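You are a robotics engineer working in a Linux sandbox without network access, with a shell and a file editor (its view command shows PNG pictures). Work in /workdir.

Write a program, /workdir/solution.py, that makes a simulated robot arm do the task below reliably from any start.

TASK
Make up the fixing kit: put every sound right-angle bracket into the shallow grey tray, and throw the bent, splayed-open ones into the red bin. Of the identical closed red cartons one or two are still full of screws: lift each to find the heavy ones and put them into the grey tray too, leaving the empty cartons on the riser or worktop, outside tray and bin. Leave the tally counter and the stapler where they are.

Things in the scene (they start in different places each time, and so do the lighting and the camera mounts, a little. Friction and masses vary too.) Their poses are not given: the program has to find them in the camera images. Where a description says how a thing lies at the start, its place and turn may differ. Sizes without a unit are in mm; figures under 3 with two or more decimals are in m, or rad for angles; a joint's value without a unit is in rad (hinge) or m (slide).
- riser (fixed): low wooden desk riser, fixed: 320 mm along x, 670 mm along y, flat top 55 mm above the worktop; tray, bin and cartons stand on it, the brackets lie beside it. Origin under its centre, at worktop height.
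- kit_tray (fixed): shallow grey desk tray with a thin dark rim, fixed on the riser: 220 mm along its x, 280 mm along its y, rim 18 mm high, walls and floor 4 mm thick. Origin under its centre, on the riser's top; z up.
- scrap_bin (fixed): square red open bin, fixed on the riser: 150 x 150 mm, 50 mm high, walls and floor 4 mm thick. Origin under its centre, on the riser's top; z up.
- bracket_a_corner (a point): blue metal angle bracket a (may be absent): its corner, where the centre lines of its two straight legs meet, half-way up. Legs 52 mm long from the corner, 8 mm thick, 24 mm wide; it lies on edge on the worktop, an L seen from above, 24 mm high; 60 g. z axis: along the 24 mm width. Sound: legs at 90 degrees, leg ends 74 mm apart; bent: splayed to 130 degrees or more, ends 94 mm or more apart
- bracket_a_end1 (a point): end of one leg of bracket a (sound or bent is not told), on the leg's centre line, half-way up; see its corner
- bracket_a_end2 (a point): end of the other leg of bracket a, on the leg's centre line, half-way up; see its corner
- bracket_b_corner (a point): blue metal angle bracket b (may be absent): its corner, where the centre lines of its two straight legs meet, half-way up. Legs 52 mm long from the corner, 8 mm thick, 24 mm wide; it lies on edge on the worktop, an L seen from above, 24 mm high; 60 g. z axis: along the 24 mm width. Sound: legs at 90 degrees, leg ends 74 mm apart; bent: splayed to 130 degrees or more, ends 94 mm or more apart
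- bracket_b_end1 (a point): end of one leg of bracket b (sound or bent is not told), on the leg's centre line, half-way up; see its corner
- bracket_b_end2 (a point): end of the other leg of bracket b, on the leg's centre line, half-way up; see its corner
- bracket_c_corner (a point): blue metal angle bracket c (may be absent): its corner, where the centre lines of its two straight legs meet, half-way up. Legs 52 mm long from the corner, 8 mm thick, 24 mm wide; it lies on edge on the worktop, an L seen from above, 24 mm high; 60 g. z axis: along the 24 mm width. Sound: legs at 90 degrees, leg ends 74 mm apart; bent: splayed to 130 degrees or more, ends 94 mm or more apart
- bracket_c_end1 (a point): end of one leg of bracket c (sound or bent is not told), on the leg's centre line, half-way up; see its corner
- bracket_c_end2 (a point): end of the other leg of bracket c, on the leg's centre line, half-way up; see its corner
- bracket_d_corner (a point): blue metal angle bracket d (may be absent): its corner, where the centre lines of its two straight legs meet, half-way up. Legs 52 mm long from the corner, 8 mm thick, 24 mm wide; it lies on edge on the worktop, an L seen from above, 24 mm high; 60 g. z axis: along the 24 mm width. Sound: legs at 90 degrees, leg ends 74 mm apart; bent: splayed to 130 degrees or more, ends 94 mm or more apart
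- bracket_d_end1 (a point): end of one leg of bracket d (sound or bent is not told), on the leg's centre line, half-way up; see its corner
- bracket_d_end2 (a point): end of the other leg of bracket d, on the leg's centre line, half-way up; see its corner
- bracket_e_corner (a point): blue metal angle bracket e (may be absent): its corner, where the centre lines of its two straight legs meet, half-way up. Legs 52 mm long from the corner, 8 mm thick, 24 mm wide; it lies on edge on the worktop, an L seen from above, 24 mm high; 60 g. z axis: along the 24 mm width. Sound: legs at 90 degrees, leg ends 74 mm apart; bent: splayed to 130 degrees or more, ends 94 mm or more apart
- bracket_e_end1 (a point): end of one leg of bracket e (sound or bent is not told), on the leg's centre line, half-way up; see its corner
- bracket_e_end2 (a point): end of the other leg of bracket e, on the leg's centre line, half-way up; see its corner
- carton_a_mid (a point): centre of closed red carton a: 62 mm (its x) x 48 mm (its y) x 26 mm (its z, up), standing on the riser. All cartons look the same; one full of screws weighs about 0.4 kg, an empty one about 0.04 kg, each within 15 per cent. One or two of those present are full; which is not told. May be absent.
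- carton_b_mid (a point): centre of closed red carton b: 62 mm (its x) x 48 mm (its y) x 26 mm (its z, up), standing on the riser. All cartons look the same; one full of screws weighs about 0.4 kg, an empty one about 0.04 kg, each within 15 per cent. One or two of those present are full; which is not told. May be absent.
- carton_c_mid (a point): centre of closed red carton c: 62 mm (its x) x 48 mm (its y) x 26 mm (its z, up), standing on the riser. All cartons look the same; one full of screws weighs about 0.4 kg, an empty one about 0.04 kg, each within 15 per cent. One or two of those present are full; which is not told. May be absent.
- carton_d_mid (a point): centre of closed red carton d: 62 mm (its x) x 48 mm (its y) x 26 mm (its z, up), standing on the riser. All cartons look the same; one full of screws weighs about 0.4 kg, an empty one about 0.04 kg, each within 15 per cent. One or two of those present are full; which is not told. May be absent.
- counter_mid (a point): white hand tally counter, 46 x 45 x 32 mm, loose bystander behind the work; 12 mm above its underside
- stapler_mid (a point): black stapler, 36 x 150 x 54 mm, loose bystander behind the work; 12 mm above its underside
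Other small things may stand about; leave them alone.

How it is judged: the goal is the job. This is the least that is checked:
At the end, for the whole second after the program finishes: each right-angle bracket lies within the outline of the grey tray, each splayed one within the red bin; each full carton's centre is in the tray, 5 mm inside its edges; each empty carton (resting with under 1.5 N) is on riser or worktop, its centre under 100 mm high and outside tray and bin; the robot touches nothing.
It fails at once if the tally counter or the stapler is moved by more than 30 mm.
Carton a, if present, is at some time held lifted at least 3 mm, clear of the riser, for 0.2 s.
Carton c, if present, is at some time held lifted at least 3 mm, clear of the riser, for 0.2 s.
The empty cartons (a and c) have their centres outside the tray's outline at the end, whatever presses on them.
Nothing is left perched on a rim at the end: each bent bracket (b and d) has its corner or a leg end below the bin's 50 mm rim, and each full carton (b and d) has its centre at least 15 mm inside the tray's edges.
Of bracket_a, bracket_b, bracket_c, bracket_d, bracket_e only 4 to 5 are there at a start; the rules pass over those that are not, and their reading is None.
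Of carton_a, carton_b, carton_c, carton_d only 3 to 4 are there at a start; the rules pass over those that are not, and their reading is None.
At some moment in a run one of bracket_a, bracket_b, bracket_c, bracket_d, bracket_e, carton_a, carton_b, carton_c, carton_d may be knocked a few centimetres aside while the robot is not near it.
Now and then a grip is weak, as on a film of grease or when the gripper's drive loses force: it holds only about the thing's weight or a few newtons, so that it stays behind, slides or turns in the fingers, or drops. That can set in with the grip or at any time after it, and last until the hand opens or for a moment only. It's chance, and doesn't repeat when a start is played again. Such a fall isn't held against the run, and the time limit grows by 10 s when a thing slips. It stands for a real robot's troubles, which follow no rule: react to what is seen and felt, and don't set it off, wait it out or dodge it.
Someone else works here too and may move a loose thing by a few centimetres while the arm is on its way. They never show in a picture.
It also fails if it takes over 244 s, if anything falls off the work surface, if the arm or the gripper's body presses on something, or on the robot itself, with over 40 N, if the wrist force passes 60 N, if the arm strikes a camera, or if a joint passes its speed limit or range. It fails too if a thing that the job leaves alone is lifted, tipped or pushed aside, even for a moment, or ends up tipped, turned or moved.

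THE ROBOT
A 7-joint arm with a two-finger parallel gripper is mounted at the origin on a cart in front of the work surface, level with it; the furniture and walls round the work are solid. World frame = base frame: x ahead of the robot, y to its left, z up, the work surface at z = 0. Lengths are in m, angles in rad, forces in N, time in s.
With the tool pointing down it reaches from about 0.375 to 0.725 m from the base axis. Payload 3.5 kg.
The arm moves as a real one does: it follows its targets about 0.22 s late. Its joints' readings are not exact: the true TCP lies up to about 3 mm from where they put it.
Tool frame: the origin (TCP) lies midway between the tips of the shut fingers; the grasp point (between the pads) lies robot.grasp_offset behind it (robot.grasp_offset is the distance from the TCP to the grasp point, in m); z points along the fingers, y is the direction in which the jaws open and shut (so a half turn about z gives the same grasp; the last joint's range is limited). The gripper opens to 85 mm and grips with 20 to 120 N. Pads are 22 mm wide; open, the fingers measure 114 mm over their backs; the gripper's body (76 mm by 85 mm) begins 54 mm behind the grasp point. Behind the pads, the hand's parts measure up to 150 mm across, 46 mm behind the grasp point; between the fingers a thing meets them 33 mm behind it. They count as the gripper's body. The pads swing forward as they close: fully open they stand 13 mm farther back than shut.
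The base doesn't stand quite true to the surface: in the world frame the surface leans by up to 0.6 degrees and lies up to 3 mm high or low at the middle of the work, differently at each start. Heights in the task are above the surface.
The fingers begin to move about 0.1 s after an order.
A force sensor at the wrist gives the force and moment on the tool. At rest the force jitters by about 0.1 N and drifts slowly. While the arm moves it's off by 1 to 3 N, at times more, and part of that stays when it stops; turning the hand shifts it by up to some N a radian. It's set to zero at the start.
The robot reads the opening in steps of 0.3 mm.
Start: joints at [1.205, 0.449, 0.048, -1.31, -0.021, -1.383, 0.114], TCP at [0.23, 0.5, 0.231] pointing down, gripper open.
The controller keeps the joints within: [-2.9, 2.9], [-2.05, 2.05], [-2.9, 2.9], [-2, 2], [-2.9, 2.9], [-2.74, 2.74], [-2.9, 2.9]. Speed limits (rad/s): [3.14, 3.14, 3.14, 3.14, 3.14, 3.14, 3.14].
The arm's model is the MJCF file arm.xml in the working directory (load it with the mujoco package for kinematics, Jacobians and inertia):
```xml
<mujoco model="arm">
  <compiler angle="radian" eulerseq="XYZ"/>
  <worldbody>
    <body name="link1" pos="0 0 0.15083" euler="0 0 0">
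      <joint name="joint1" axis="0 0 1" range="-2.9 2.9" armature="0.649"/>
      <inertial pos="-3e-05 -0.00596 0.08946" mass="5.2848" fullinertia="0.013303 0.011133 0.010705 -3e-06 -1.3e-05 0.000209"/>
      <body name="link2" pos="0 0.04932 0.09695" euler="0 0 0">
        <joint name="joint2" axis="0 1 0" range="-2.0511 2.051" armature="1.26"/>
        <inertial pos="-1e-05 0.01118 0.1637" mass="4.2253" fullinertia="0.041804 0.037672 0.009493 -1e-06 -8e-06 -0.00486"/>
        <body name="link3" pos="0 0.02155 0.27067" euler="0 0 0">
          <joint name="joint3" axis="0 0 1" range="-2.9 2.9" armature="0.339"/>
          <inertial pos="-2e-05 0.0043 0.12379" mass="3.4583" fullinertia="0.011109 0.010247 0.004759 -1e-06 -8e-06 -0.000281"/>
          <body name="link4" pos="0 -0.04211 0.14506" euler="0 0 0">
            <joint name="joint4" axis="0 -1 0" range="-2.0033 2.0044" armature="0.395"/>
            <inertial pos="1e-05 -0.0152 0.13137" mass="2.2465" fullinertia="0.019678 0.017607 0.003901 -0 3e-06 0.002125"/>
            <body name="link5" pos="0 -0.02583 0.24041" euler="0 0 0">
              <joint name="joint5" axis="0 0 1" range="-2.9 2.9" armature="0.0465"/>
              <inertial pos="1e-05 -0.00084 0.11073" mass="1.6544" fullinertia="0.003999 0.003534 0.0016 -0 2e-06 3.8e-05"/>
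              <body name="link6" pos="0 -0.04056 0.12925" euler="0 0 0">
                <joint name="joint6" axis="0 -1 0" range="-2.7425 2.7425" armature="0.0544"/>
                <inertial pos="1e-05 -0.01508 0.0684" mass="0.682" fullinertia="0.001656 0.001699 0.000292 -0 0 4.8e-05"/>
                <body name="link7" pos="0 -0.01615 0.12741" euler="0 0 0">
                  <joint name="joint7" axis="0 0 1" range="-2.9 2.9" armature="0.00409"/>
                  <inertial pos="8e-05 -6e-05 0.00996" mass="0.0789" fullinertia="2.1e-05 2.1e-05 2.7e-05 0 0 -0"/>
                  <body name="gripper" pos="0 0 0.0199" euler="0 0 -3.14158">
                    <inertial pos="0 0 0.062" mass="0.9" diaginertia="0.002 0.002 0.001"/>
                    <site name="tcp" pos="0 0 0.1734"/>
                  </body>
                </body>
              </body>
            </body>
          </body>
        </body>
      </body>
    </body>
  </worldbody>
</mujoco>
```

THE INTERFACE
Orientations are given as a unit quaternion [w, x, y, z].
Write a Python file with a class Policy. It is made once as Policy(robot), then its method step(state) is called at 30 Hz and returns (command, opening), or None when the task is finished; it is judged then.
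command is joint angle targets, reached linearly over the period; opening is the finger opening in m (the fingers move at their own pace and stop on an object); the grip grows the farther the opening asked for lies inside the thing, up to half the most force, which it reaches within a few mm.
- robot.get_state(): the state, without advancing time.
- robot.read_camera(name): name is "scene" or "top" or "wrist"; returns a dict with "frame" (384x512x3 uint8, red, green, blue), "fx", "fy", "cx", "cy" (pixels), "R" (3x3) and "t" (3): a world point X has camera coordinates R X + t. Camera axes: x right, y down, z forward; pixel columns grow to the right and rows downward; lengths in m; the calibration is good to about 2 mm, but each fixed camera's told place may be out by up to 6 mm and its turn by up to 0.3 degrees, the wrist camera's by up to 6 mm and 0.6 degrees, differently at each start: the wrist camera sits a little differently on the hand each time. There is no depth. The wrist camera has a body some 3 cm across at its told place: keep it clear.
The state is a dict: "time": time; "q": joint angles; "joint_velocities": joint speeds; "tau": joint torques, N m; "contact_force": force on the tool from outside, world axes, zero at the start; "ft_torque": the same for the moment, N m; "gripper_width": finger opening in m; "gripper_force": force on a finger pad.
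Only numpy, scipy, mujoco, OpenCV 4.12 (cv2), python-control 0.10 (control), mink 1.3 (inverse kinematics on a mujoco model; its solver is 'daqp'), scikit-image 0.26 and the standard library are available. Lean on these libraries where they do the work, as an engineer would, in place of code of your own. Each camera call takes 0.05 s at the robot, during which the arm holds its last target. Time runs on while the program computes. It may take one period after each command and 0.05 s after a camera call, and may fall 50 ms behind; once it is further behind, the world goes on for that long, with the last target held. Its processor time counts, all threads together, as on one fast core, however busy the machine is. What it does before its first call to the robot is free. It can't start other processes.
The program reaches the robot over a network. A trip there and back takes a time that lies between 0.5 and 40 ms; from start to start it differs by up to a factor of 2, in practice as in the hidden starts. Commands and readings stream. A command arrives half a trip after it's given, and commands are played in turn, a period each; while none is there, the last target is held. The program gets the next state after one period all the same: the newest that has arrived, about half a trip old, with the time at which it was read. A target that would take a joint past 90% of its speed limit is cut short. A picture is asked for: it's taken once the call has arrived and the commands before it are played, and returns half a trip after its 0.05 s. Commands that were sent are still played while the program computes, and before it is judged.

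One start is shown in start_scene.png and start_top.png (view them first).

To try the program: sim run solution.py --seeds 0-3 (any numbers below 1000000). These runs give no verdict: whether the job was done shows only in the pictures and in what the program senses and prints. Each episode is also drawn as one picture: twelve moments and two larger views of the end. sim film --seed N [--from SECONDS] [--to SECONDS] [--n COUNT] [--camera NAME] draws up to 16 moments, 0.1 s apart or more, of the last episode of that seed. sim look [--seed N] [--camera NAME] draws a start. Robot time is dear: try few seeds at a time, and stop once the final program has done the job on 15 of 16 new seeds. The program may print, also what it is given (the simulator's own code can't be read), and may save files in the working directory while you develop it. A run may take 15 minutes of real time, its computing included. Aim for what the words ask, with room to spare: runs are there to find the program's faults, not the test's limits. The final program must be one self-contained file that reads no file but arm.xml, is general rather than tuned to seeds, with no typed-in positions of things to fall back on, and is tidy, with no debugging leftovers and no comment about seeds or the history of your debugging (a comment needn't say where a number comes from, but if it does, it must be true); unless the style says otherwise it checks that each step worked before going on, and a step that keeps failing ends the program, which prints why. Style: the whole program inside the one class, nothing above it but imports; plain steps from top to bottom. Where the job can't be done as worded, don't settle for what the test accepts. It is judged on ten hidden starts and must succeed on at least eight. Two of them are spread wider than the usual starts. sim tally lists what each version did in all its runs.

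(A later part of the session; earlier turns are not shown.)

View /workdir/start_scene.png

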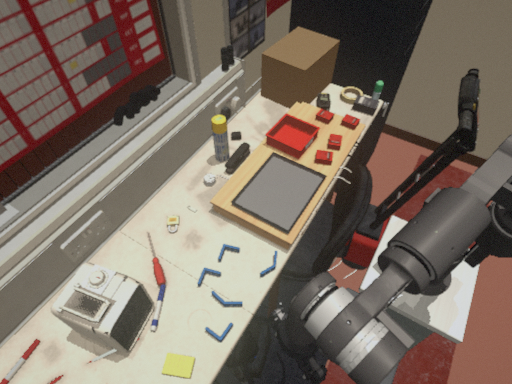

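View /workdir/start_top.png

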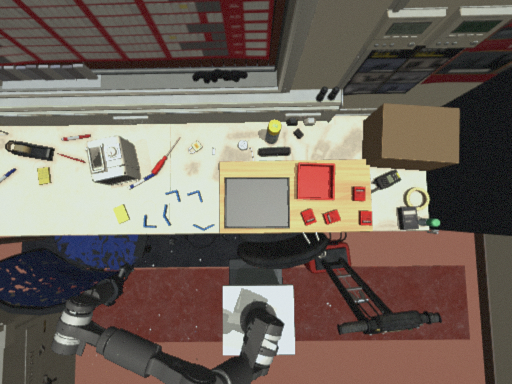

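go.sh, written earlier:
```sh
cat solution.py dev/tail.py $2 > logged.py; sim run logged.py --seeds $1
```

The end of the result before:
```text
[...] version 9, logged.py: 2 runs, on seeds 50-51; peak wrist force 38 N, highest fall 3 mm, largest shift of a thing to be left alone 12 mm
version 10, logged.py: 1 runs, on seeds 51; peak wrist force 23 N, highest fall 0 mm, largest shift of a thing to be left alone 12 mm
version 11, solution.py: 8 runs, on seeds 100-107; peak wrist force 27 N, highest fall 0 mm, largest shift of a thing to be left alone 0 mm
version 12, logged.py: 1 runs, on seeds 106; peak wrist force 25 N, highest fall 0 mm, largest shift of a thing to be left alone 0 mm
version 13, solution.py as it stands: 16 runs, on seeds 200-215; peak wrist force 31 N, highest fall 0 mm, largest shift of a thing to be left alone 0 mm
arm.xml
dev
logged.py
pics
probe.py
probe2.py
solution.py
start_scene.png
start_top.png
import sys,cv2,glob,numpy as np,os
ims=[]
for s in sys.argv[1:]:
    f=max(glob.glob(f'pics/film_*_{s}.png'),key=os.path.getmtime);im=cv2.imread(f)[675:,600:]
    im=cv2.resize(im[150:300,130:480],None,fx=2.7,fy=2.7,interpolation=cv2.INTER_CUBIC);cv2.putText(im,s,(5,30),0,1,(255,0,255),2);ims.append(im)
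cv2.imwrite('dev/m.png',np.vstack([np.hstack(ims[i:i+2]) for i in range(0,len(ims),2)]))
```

```bash
cd /workdir; mv probe.py probe2.py logged.py dev/; cat dev/shove.py; sim film --seed 51 --from 0 --to 64 --n 16 --camera top; md5sum solution.py; head -20 solution.py; grep -n -i 'seed\|open(\|imwrite\|pickle' solution.py
```

```text

_L = Policy
class Policy(_L):
    def sort_everything(s):
        br=sorted([t for t in s.things if t.kind=='bracket' and t.pos[0]>.45],key=lambda t:t.pos[1])[:2]
        ca=sorted([t for t in s.things if t.kind=='carton'],key=lambda t:s.apart(t.pos,s.bin.pos))[:1]
        for t in br+ca:
            d=np.array([0,-1.]) if t.kind=='bracket' else (s.bin.pos-t.pos)[:2]/s.apart(t.pos,s.bin.pos)
            body=s.footprint(t)-t.pos[:2]; back=(body@d).min()
            p=np.r_[t.pos[:2]+d*(back-.02),s.bottom_of(t)+.01,np.arctan2(d[1],d[0])];p[3]=s.better_way_round(p)
            if s.finger_room(s.rooms_round(t)[0],p,0,s.floor_under(t))<.003: continue
            s.opening=0.;yield from s.travel(s.over(p,t));yield from s.move(p+[0,0,.03,0]);yield from s.creep_down(p[2])
            e=p.copy();e[:2]+=d*(p[1]-s.riser.pos[1]-.335-.025 if t.kind=='bracket' else .08)
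            yield from s.creep(e,.04,8.);yield from s.move(s.pose-np.r_[d*.008,0,0]);yield from s.rise()
        yield from s.travel(s.home);yield from s.survey(s.view_of(s.robot.read_camera('top')))
        for t in s.things: print('   room',t.kind,t.pos.round(3),s.plan_grasp(t).room)
        yield from super().sort_everything()
picture: /workdir/pics/part_6_51.png
2a7d13a484e285f8e001623fffbadcb4  solution.py
import itertools
from types import SimpleNamespace

import cv2
import mink
import mujoco
import numpy as np
from scipy.optimize import least_squares
from scipy.spatial import KDTree
from scipy.spatial.transform import Rotation


class Policy:
    """Makes up the fixing kit: sorts the brackets by angle and the cartons by weight.

    The top camera says where to look; the wrist camera measures things by fitting box
    models to their coloured outlines. Steps that take time are generators which yield
    once per control period. A step that did not work raises RuntimeError.
    A hand pose is (x, y, z, yaw) of the TCP, with the tool pointing down.
    """
```

View /workdir/pics/part_6_51.png

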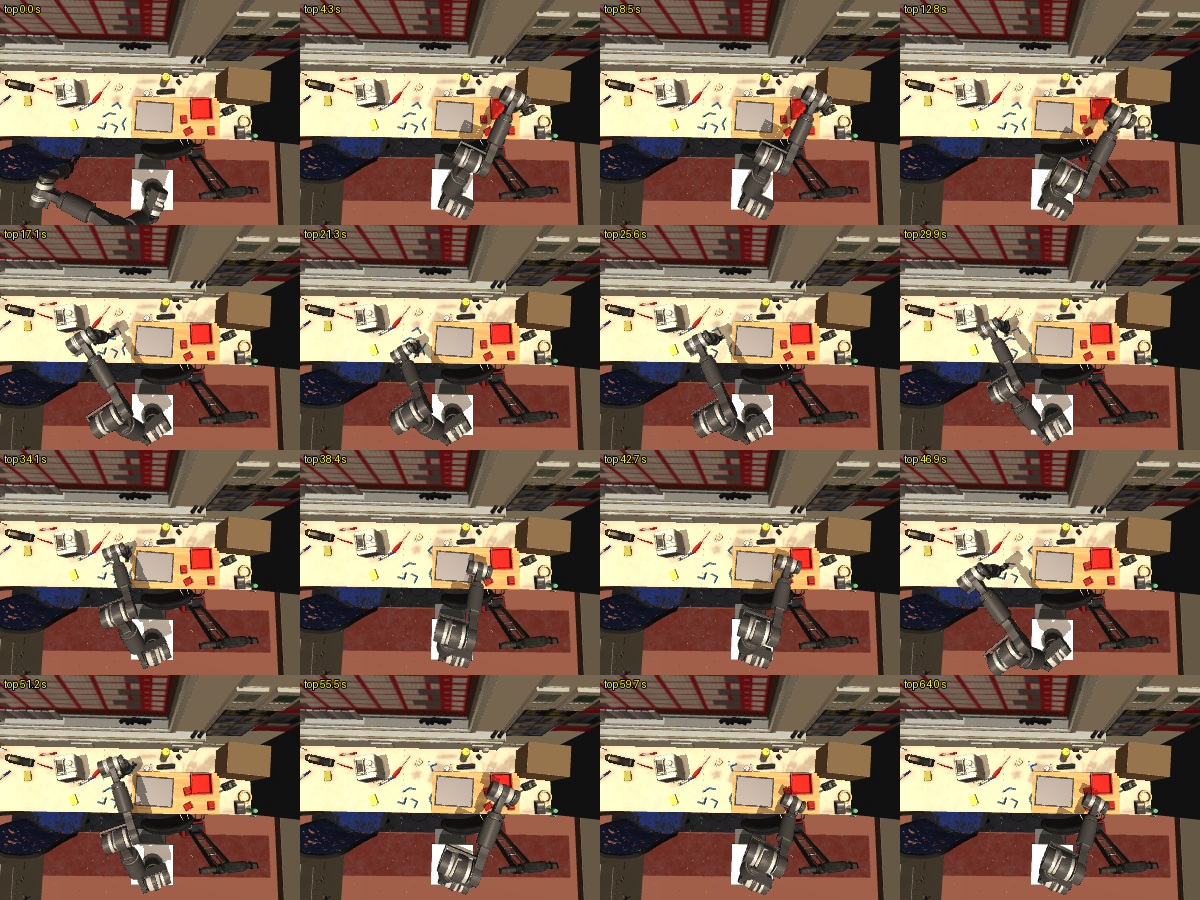

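```bash
cd /workdir; sim film --seed 51 --from 12 --to 42 --n 2 --camera top; sim film --seed 51 --from 42 --to 62 --n 2 --camera top; python - <<'E'
import cv2,glob,os,numpy as np
fs=sorted(glob.glob('pics/part_*_51.png'),key=os.path.getmtime)[-2:]
ims=[cv2.imread(f) for f in fs];print([i.shape for i in ims])
out=[]
for im in ims:
    h,w=im.shape[:2]; tw=h*4//3
    for k in range(2):
        t=im[:,k*tw:(k+1)*tw]
        out.append(cv2.resize(t[int(h*.3):int(h*.65),int(tw*.15):int(tw*.55)],(800,525),interpolation=cv2.INTER_CUBIC))
cv2.imwrite('dev/m.png',np.vstack([np.hstack(out[:2]),np.hstack(out[2:])]))
E
```

View /workdir/dev/m.png

```text
picture: /workdir/pics/part_7_51.png
picture: /workdir/pics/part_8_51.png
[(450, 1200, 3), (450, 1200, 3)]
```

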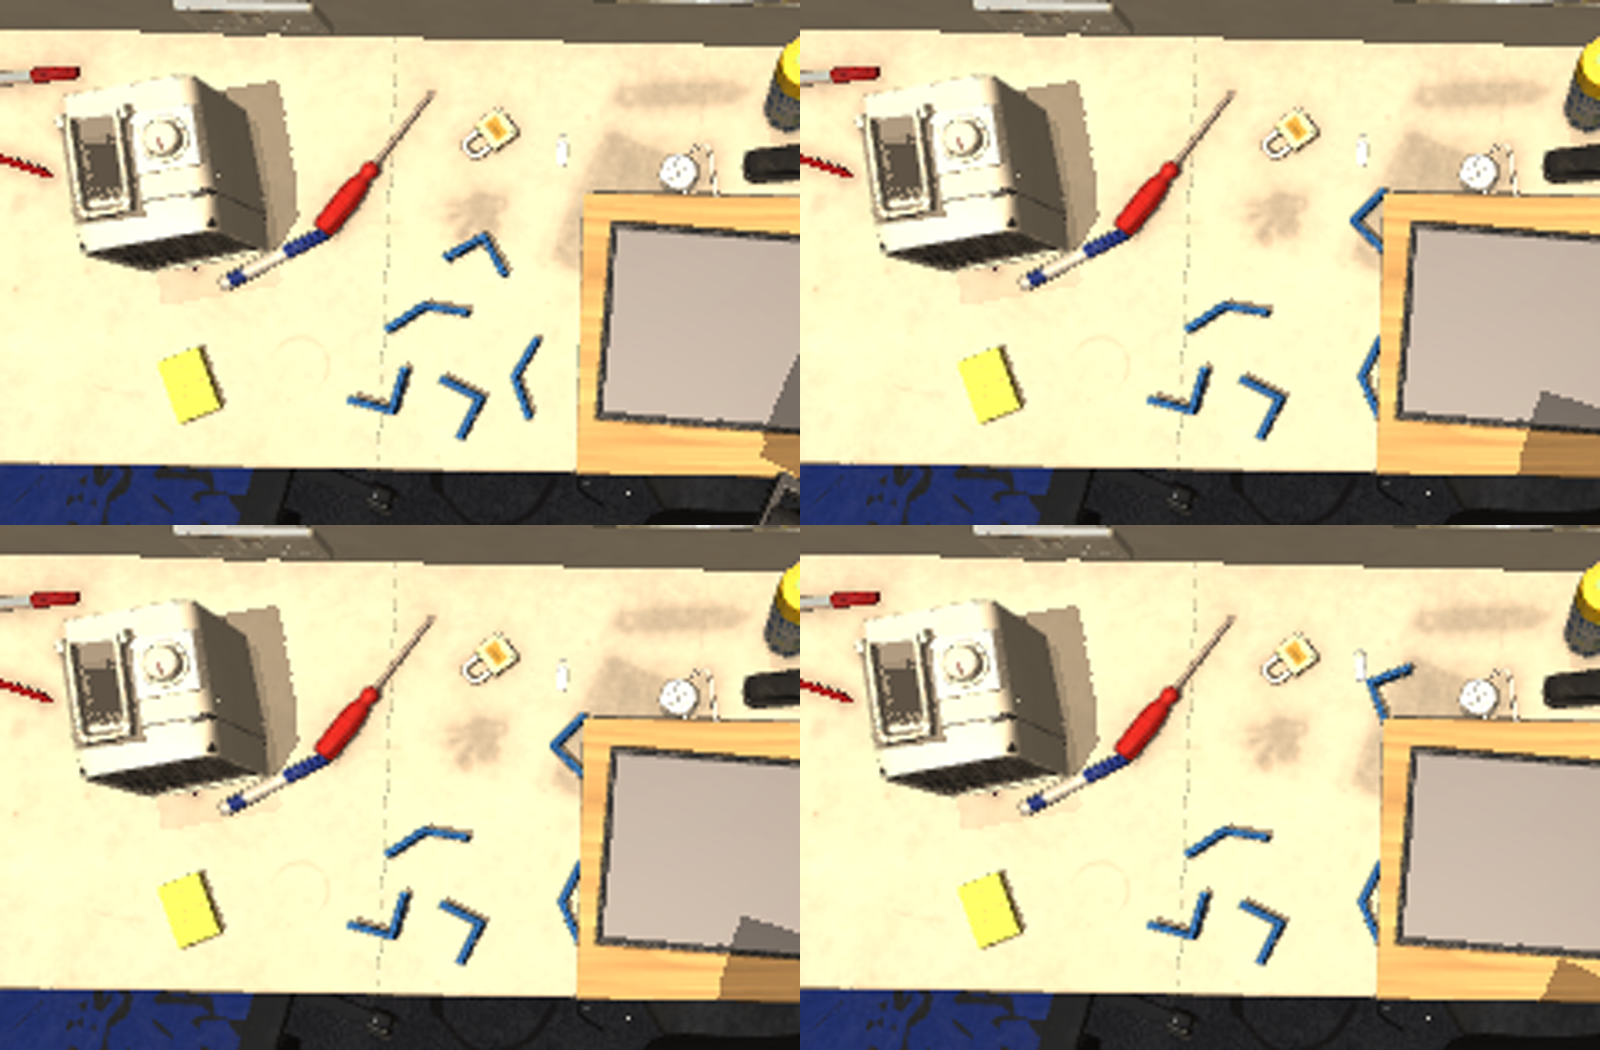

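```bash
cd /workdir; grep -rl 'seed 51' dev /tmp/bash_jobs.*/*/stdout 2>/dev/null | while read f; do echo == $f; grep -A14 'seed 51' $f | cut -c1-220; done | tail -70; sim film --seed 51 --from 48 --to 55.5 --n 16 --camera top
```

View /workdir/pics/part_9_51.png

```text
picture: /workdir/pics/part_9_51.png
```

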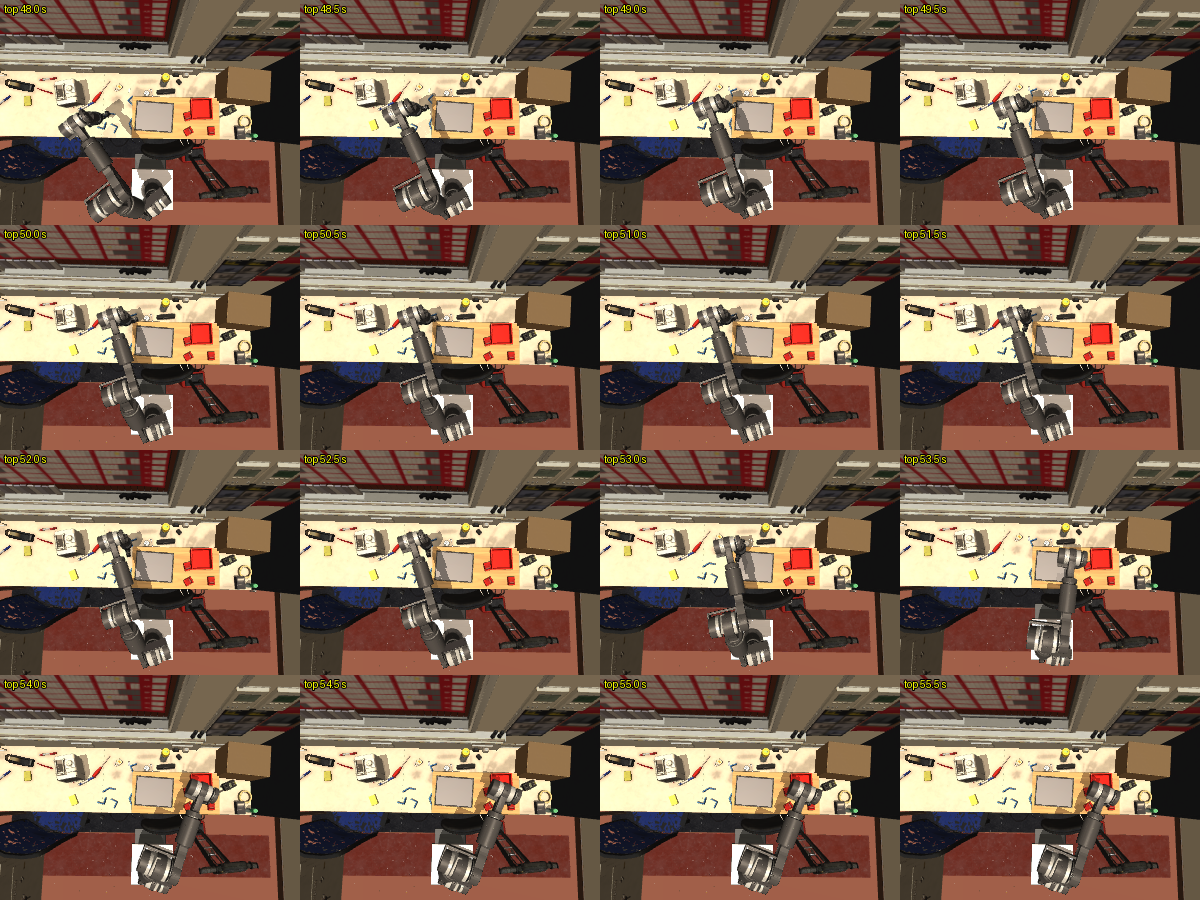

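```bash
cd /workdir; for p in "42.5 43.5" "44.5 45.5" "46.5 47.5"; do set -- $p; sim film --seed 51 --from $1 --to $2 --n 2 --camera top; done; python - <<'E'
import cv2,glob,os,numpy as np
fs=sorted(glob.glob('pics/part_*_51.png'),key=os.path.getmtime)[-3:]
out=[]
for f,ts in zip(fs,[(42.5,43.5),(44.5,45.5),(46.5,47.5)]):
    im=cv2.imread(f);h,w=im.shape[:2]; tw=h*4//3
    for k in range(2):
        t=im[:,k*tw:(k+1)*tw]
        t=cv2.resize(t[int(h*.3):int(h*.65),int(tw*.2):int(tw*.75)],(825,394),interpolation=cv2.INTER_CUBIC);cv2.putText(t,str(ts[k]),(5,30),0,1,(255,0,255),2);out.append(t)
cv2.imwrite('dev/m.png',np.vstack([np.hstack(out[i:i+2]) for i in (0,2,4)]))
E
```

View /workdir/dev/m.png

```text
picture: /workdir/pics/part_10_51.png
picture: /workdir/pics/part_11_51.png
picture: /workdir/pics/part_12_51.png
```

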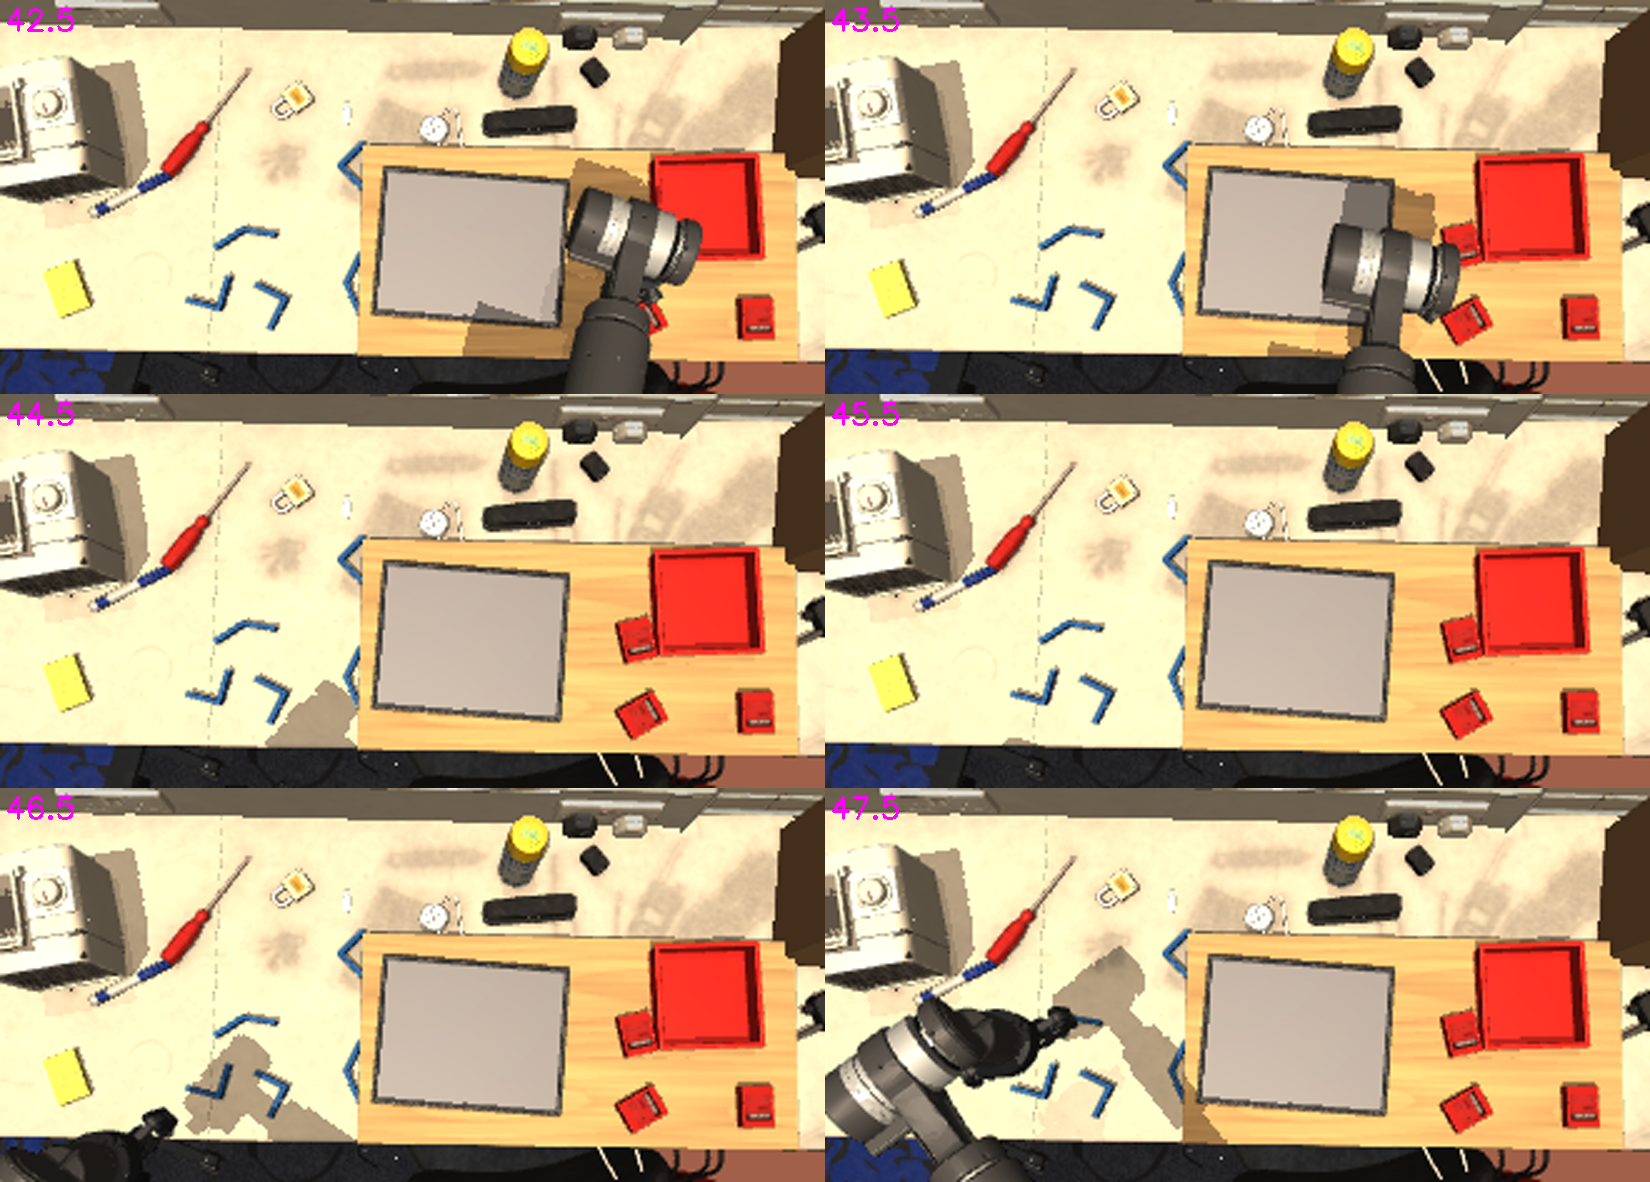

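```bash
cd /workdir; for p in "53.5 54.5" "56 57.5" "59 61"; do set -- $p; sim film --seed 51 --from $1 --to $2 --n 2 --camera top; done; python - <<'E'
import cv2,glob,os,numpy as np
fs=sorted(glob.glob('pics/part_*_51.png'),key=os.path.getmtime)[-3:]
out=[]
for f,ts in zip(fs,[(53.5,54.5),(56,57.5),(59,61)]):
    im=cv2.imread(f);h,w=im.shape[:2]; tw=h*4//3
    for k in range(2):
        t=im[:,k*tw:(k+1)*tw]
        t=cv2.resize(t[int(h*.3):int(h*.65),int(tw*.2):int(tw*.75)],(825,394),interpolation=cv2.INTER_CUBIC);cv2.putText(t,str(ts[k]),(5,30),0,1,(255,0,255),2);out.append(t)
cv2.imwrite('dev/m.png',np.vstack([np.hstack(out[i:i+2]) for i in (0,2,4)]))
E
```

View /workdir/dev/m.png

```text
picture: /workdir/pics/part_13_51.png
picture: /workdir/pics/part_14_51.png
picture: /workdir/pics/part_15_51.png
```

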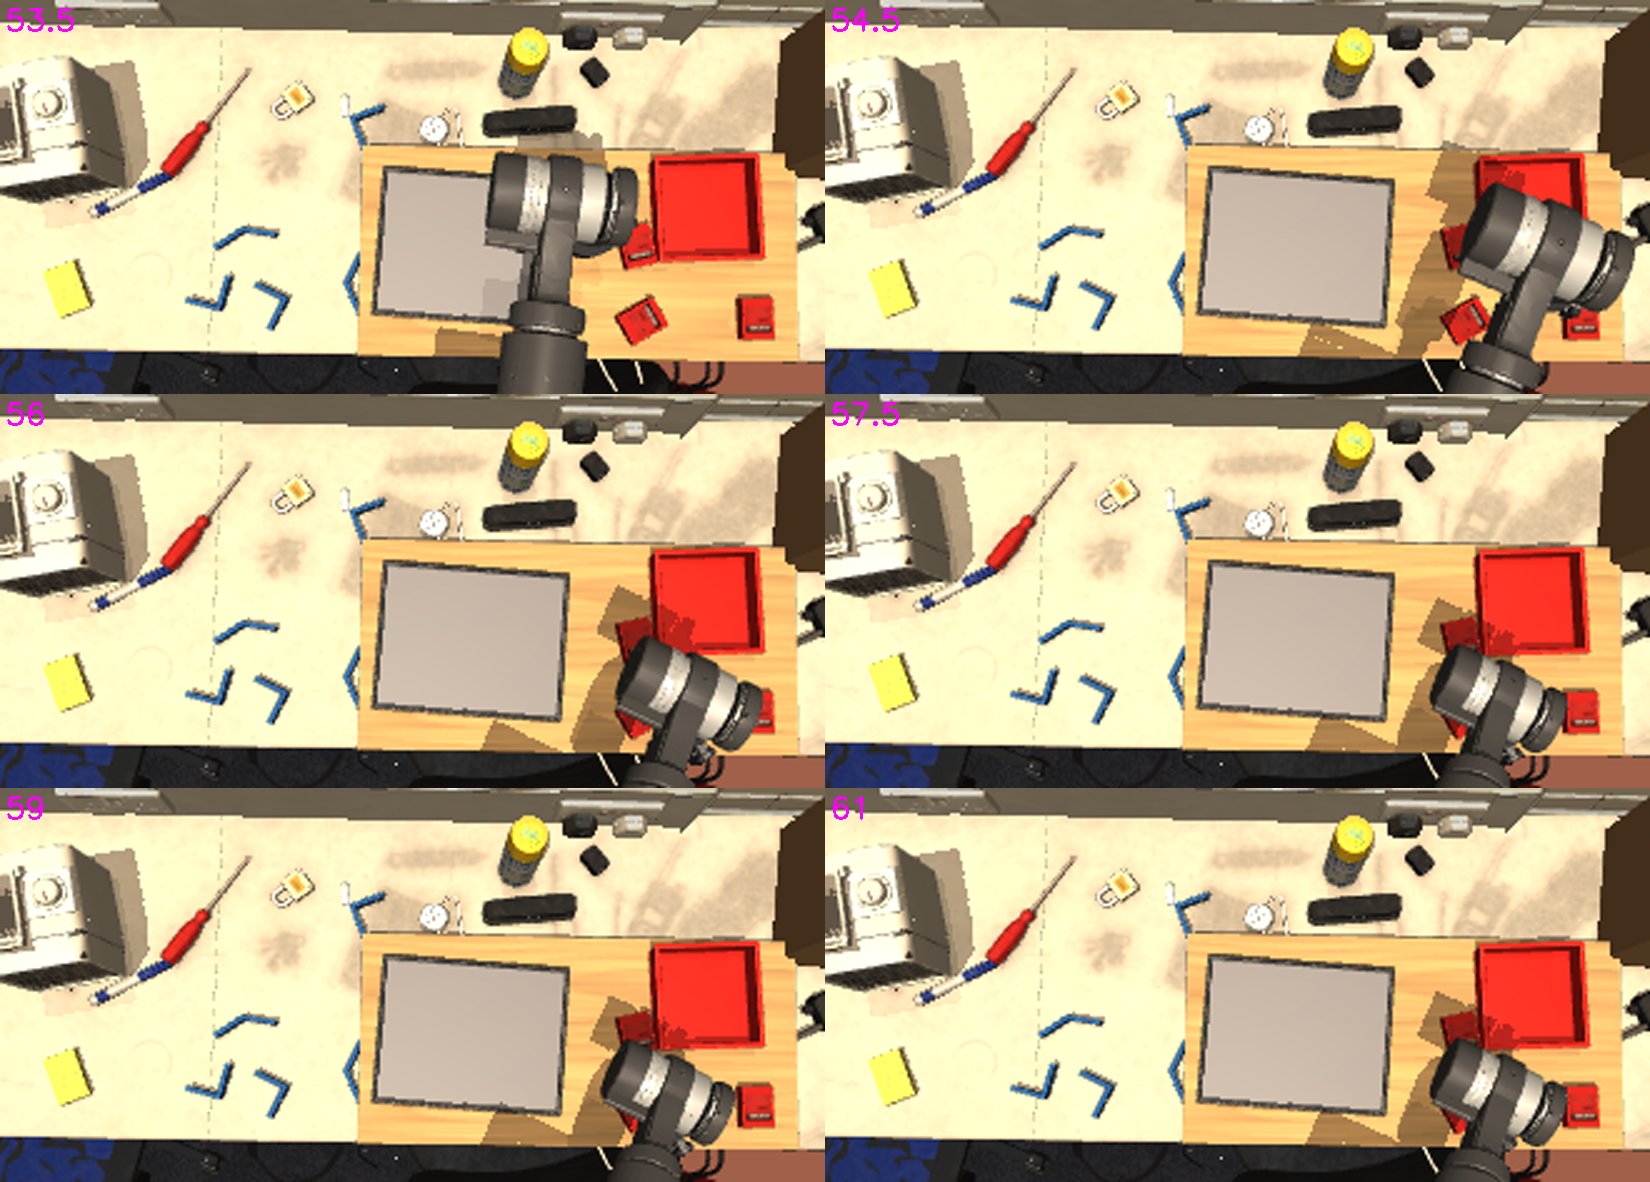

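```bash
cd /workdir; ls -t dev/*.pkl | head -5; cat dev/go.sh; tail -40 dev/logged.py | head -60; python - <<'E'
import pickle,glob,os
for f in sorted(glob.glob('dev/run_*.pkl'),key=os.path.getmtime)[-3:]:
    try:
        d=pickle.load(open(f,'rb'));print(f,type(d),len(d), d.keys() if hasattr(d,'keys') else [type(x) for x in d[:4]])
    except Exception as e: print(f,e)
E
```

```text
dev/run_65854.pkl
dev/run_34842.pkl
dev/run_36916.pkl
dev/run_33978.pkl
dev/run_04463.pkl
cat solution.py dev/tail.py $2 > logged.py; sim run logged.py --seeds $1
        return None if touched is None else touched[2]

    def set_fingers(self, opening):
        """Order an opening and wait until the fingers have stopped."""
        self.opening = opening
        widths = []
        while len(widths) < 10 or (np.ptp(widths[-4:]) > 0.0004 and len(widths) < 45):
            yield from self.tick()
            widths.append(self.state["gripper_width"])


import pickle, os, time as _t
_Base = Policy
class Policy(_Base):
    def __init__(s, robot):
        s.pics=[]; s.log=[]; s.fits=[]
        class R:
            grasp_offset=robot.grasp_offset
            def get_state(_): return robot.get_state()
            def read_camera(_,n):
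                d=robot.read_camera(n); s.pics.append(dict(d,name=n,st=s.state,pose=s.pose.copy())); return d
        super().__init__(R())
    def look(s):
        t=_t.process_time(); before=list(s.things); super().look()
        s.pics[-1].update(things=list(s.things),before=before,cpu=_t.process_time()-t)
    def plan_place(s,thing,grasp,goal):
        print('   grasp',thing.kind,thing.pos.round(4),round(np.degrees(thing.angle)),'up',thing.rot[2,2].round(2),'open %.3f room %.4f width %.4f force %.1f'%(grasp.opening,grasp.room,s.state['gripper_width'],s.state['gripper_force']))
        return super().plan_place(thing,grasp,goal)
    def dump(s):
        name='dev/run_%d.pkl'%(_t.time()*1000%1e8) if True else ''
        name='dev/run_%05d.pkl'%(abs(s.log[0]['q'].sum())*1e9%1e5)
        print(name,'fix',s.camera_fix.round(4),'bal',round(s.balance,3),'dz',s.bottom_of(s.riser).round(4))
        pickle.dump(dict(pics=s.pics,log=s.log,fix=s.camera_fix,balance=s.balance,fixtures=(s.riser,s.tray,s.bin)),open(name,'wb'))
    def step(s,st):
        s.log.append(dict(st,cmd=s.pose.copy(),w=s.opening))
        try: r=super().step(st)
        except Exception:
            import traceback; print(traceback.format_exc()); r=None
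        if r is None or st['time']>240: s.dump(); return None
        return r
dev/run_36916.pkl <class 'dict'> 5 dict_keys(['pics', 'log', 'fix', 'balance', 'fixtures'])
dev/run_34842.pkl <class 'dict'> 5 dict_keys(['pics', 'log', 'fix', 'balance', 'fixtures'])
dev/run_65854.pkl <class 'dict'> 5 dict_keys(['pics', 'log', 'fix', 'balance', 'fixtures'])
```

```bash
cd /workdir; python - <<'E'
import pickle,numpy as np
d=pickle.load(open('dev/run_65854.pkl','rb'))
L=[l for l in d['log'] if 47.5<=l['time']<=53.5]
print('z range',min(l['cmd'][2] for l in L),max(l['cmd'][2] for l in L))
F=np.array([l['contact_force'] for l in L]);print('force spread',np.ptp(F,axis=0))
E
md5sum solution.py; wc -l solution.py; grep -c knocked dev/final2.txt dev/final3.txt; grep -h 'slipped\|weak' dev/final2.txt dev/final3.txt
```

```text
z range 0.06578128836536104 0.14
force spread [ 5.70205966  5.07724435 23.23760173]
2a7d13a484e285f8e001623fffbadcb4  solution.py
1226 solution.py
dev/final2.txt:7
dev/final3.txt:5
      38.5 s  bracket: it slipped out of the fingers
      88.7 s  carton: it slipped out of the fingers
      67.9 s  carton: the grip is too weak to carry it
      96.7 s  carton: it slipped out of the fingers
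      81.1 s  carton: it slipped out of the fingers
     139.2 s  carton: it slipped out of the fingers
      71.2 s  bracket: it slipped out of the fingers
     106.4 s  bracket: it slipped out of the fingers
      27.0 s  carton: it slipped out of the fingers
```

```bash
cd /workdir; python - <<'E'
import pickle,numpy as np
for n in ('65854','34842'):
    d=pickle.load(open(f'dev/run_{n}.pkl','rb'))
    at=lambda t:min(d['log'],key=lambda l:abs(l['time']-t))['cmd'].round(2)
    print(n,[at(t) for t in (29.9,45,51,56)])
    L=[l for l in d['log'] if 47.5<=l['time']<=53.5]
    F=np.array([l['contact_force'] for l in L])
    print('  z min',min(l['cmd'][2] for l in L),'force spread',np.ptp(F,axis=0).round(1))
E
```

```text
65854 [array([0.42, 0.38, 0.01, 2.3 ]), array([ 0.46, -0.31,  0.1 ,  1.8 ]), array([ 0.52, -0.06,  0.14,  1.8 ]), array([ 0.47, -0.23,  0.06,  0.25])]
  z min 0.06578128836536104 force spread [ 5.7  5.1 23.2]
34842 [array([ 0.64,  0.35,  0.01, -1.57]), array([0.24, 0.48, 0.23, 1.09]), array([0.67, 0.19, 0.17, 0.76]), array([ 0.45, -0.26,  0.14, -1.03])]
  z min 0.17 force spread [5.2 6.5 3.3]
```

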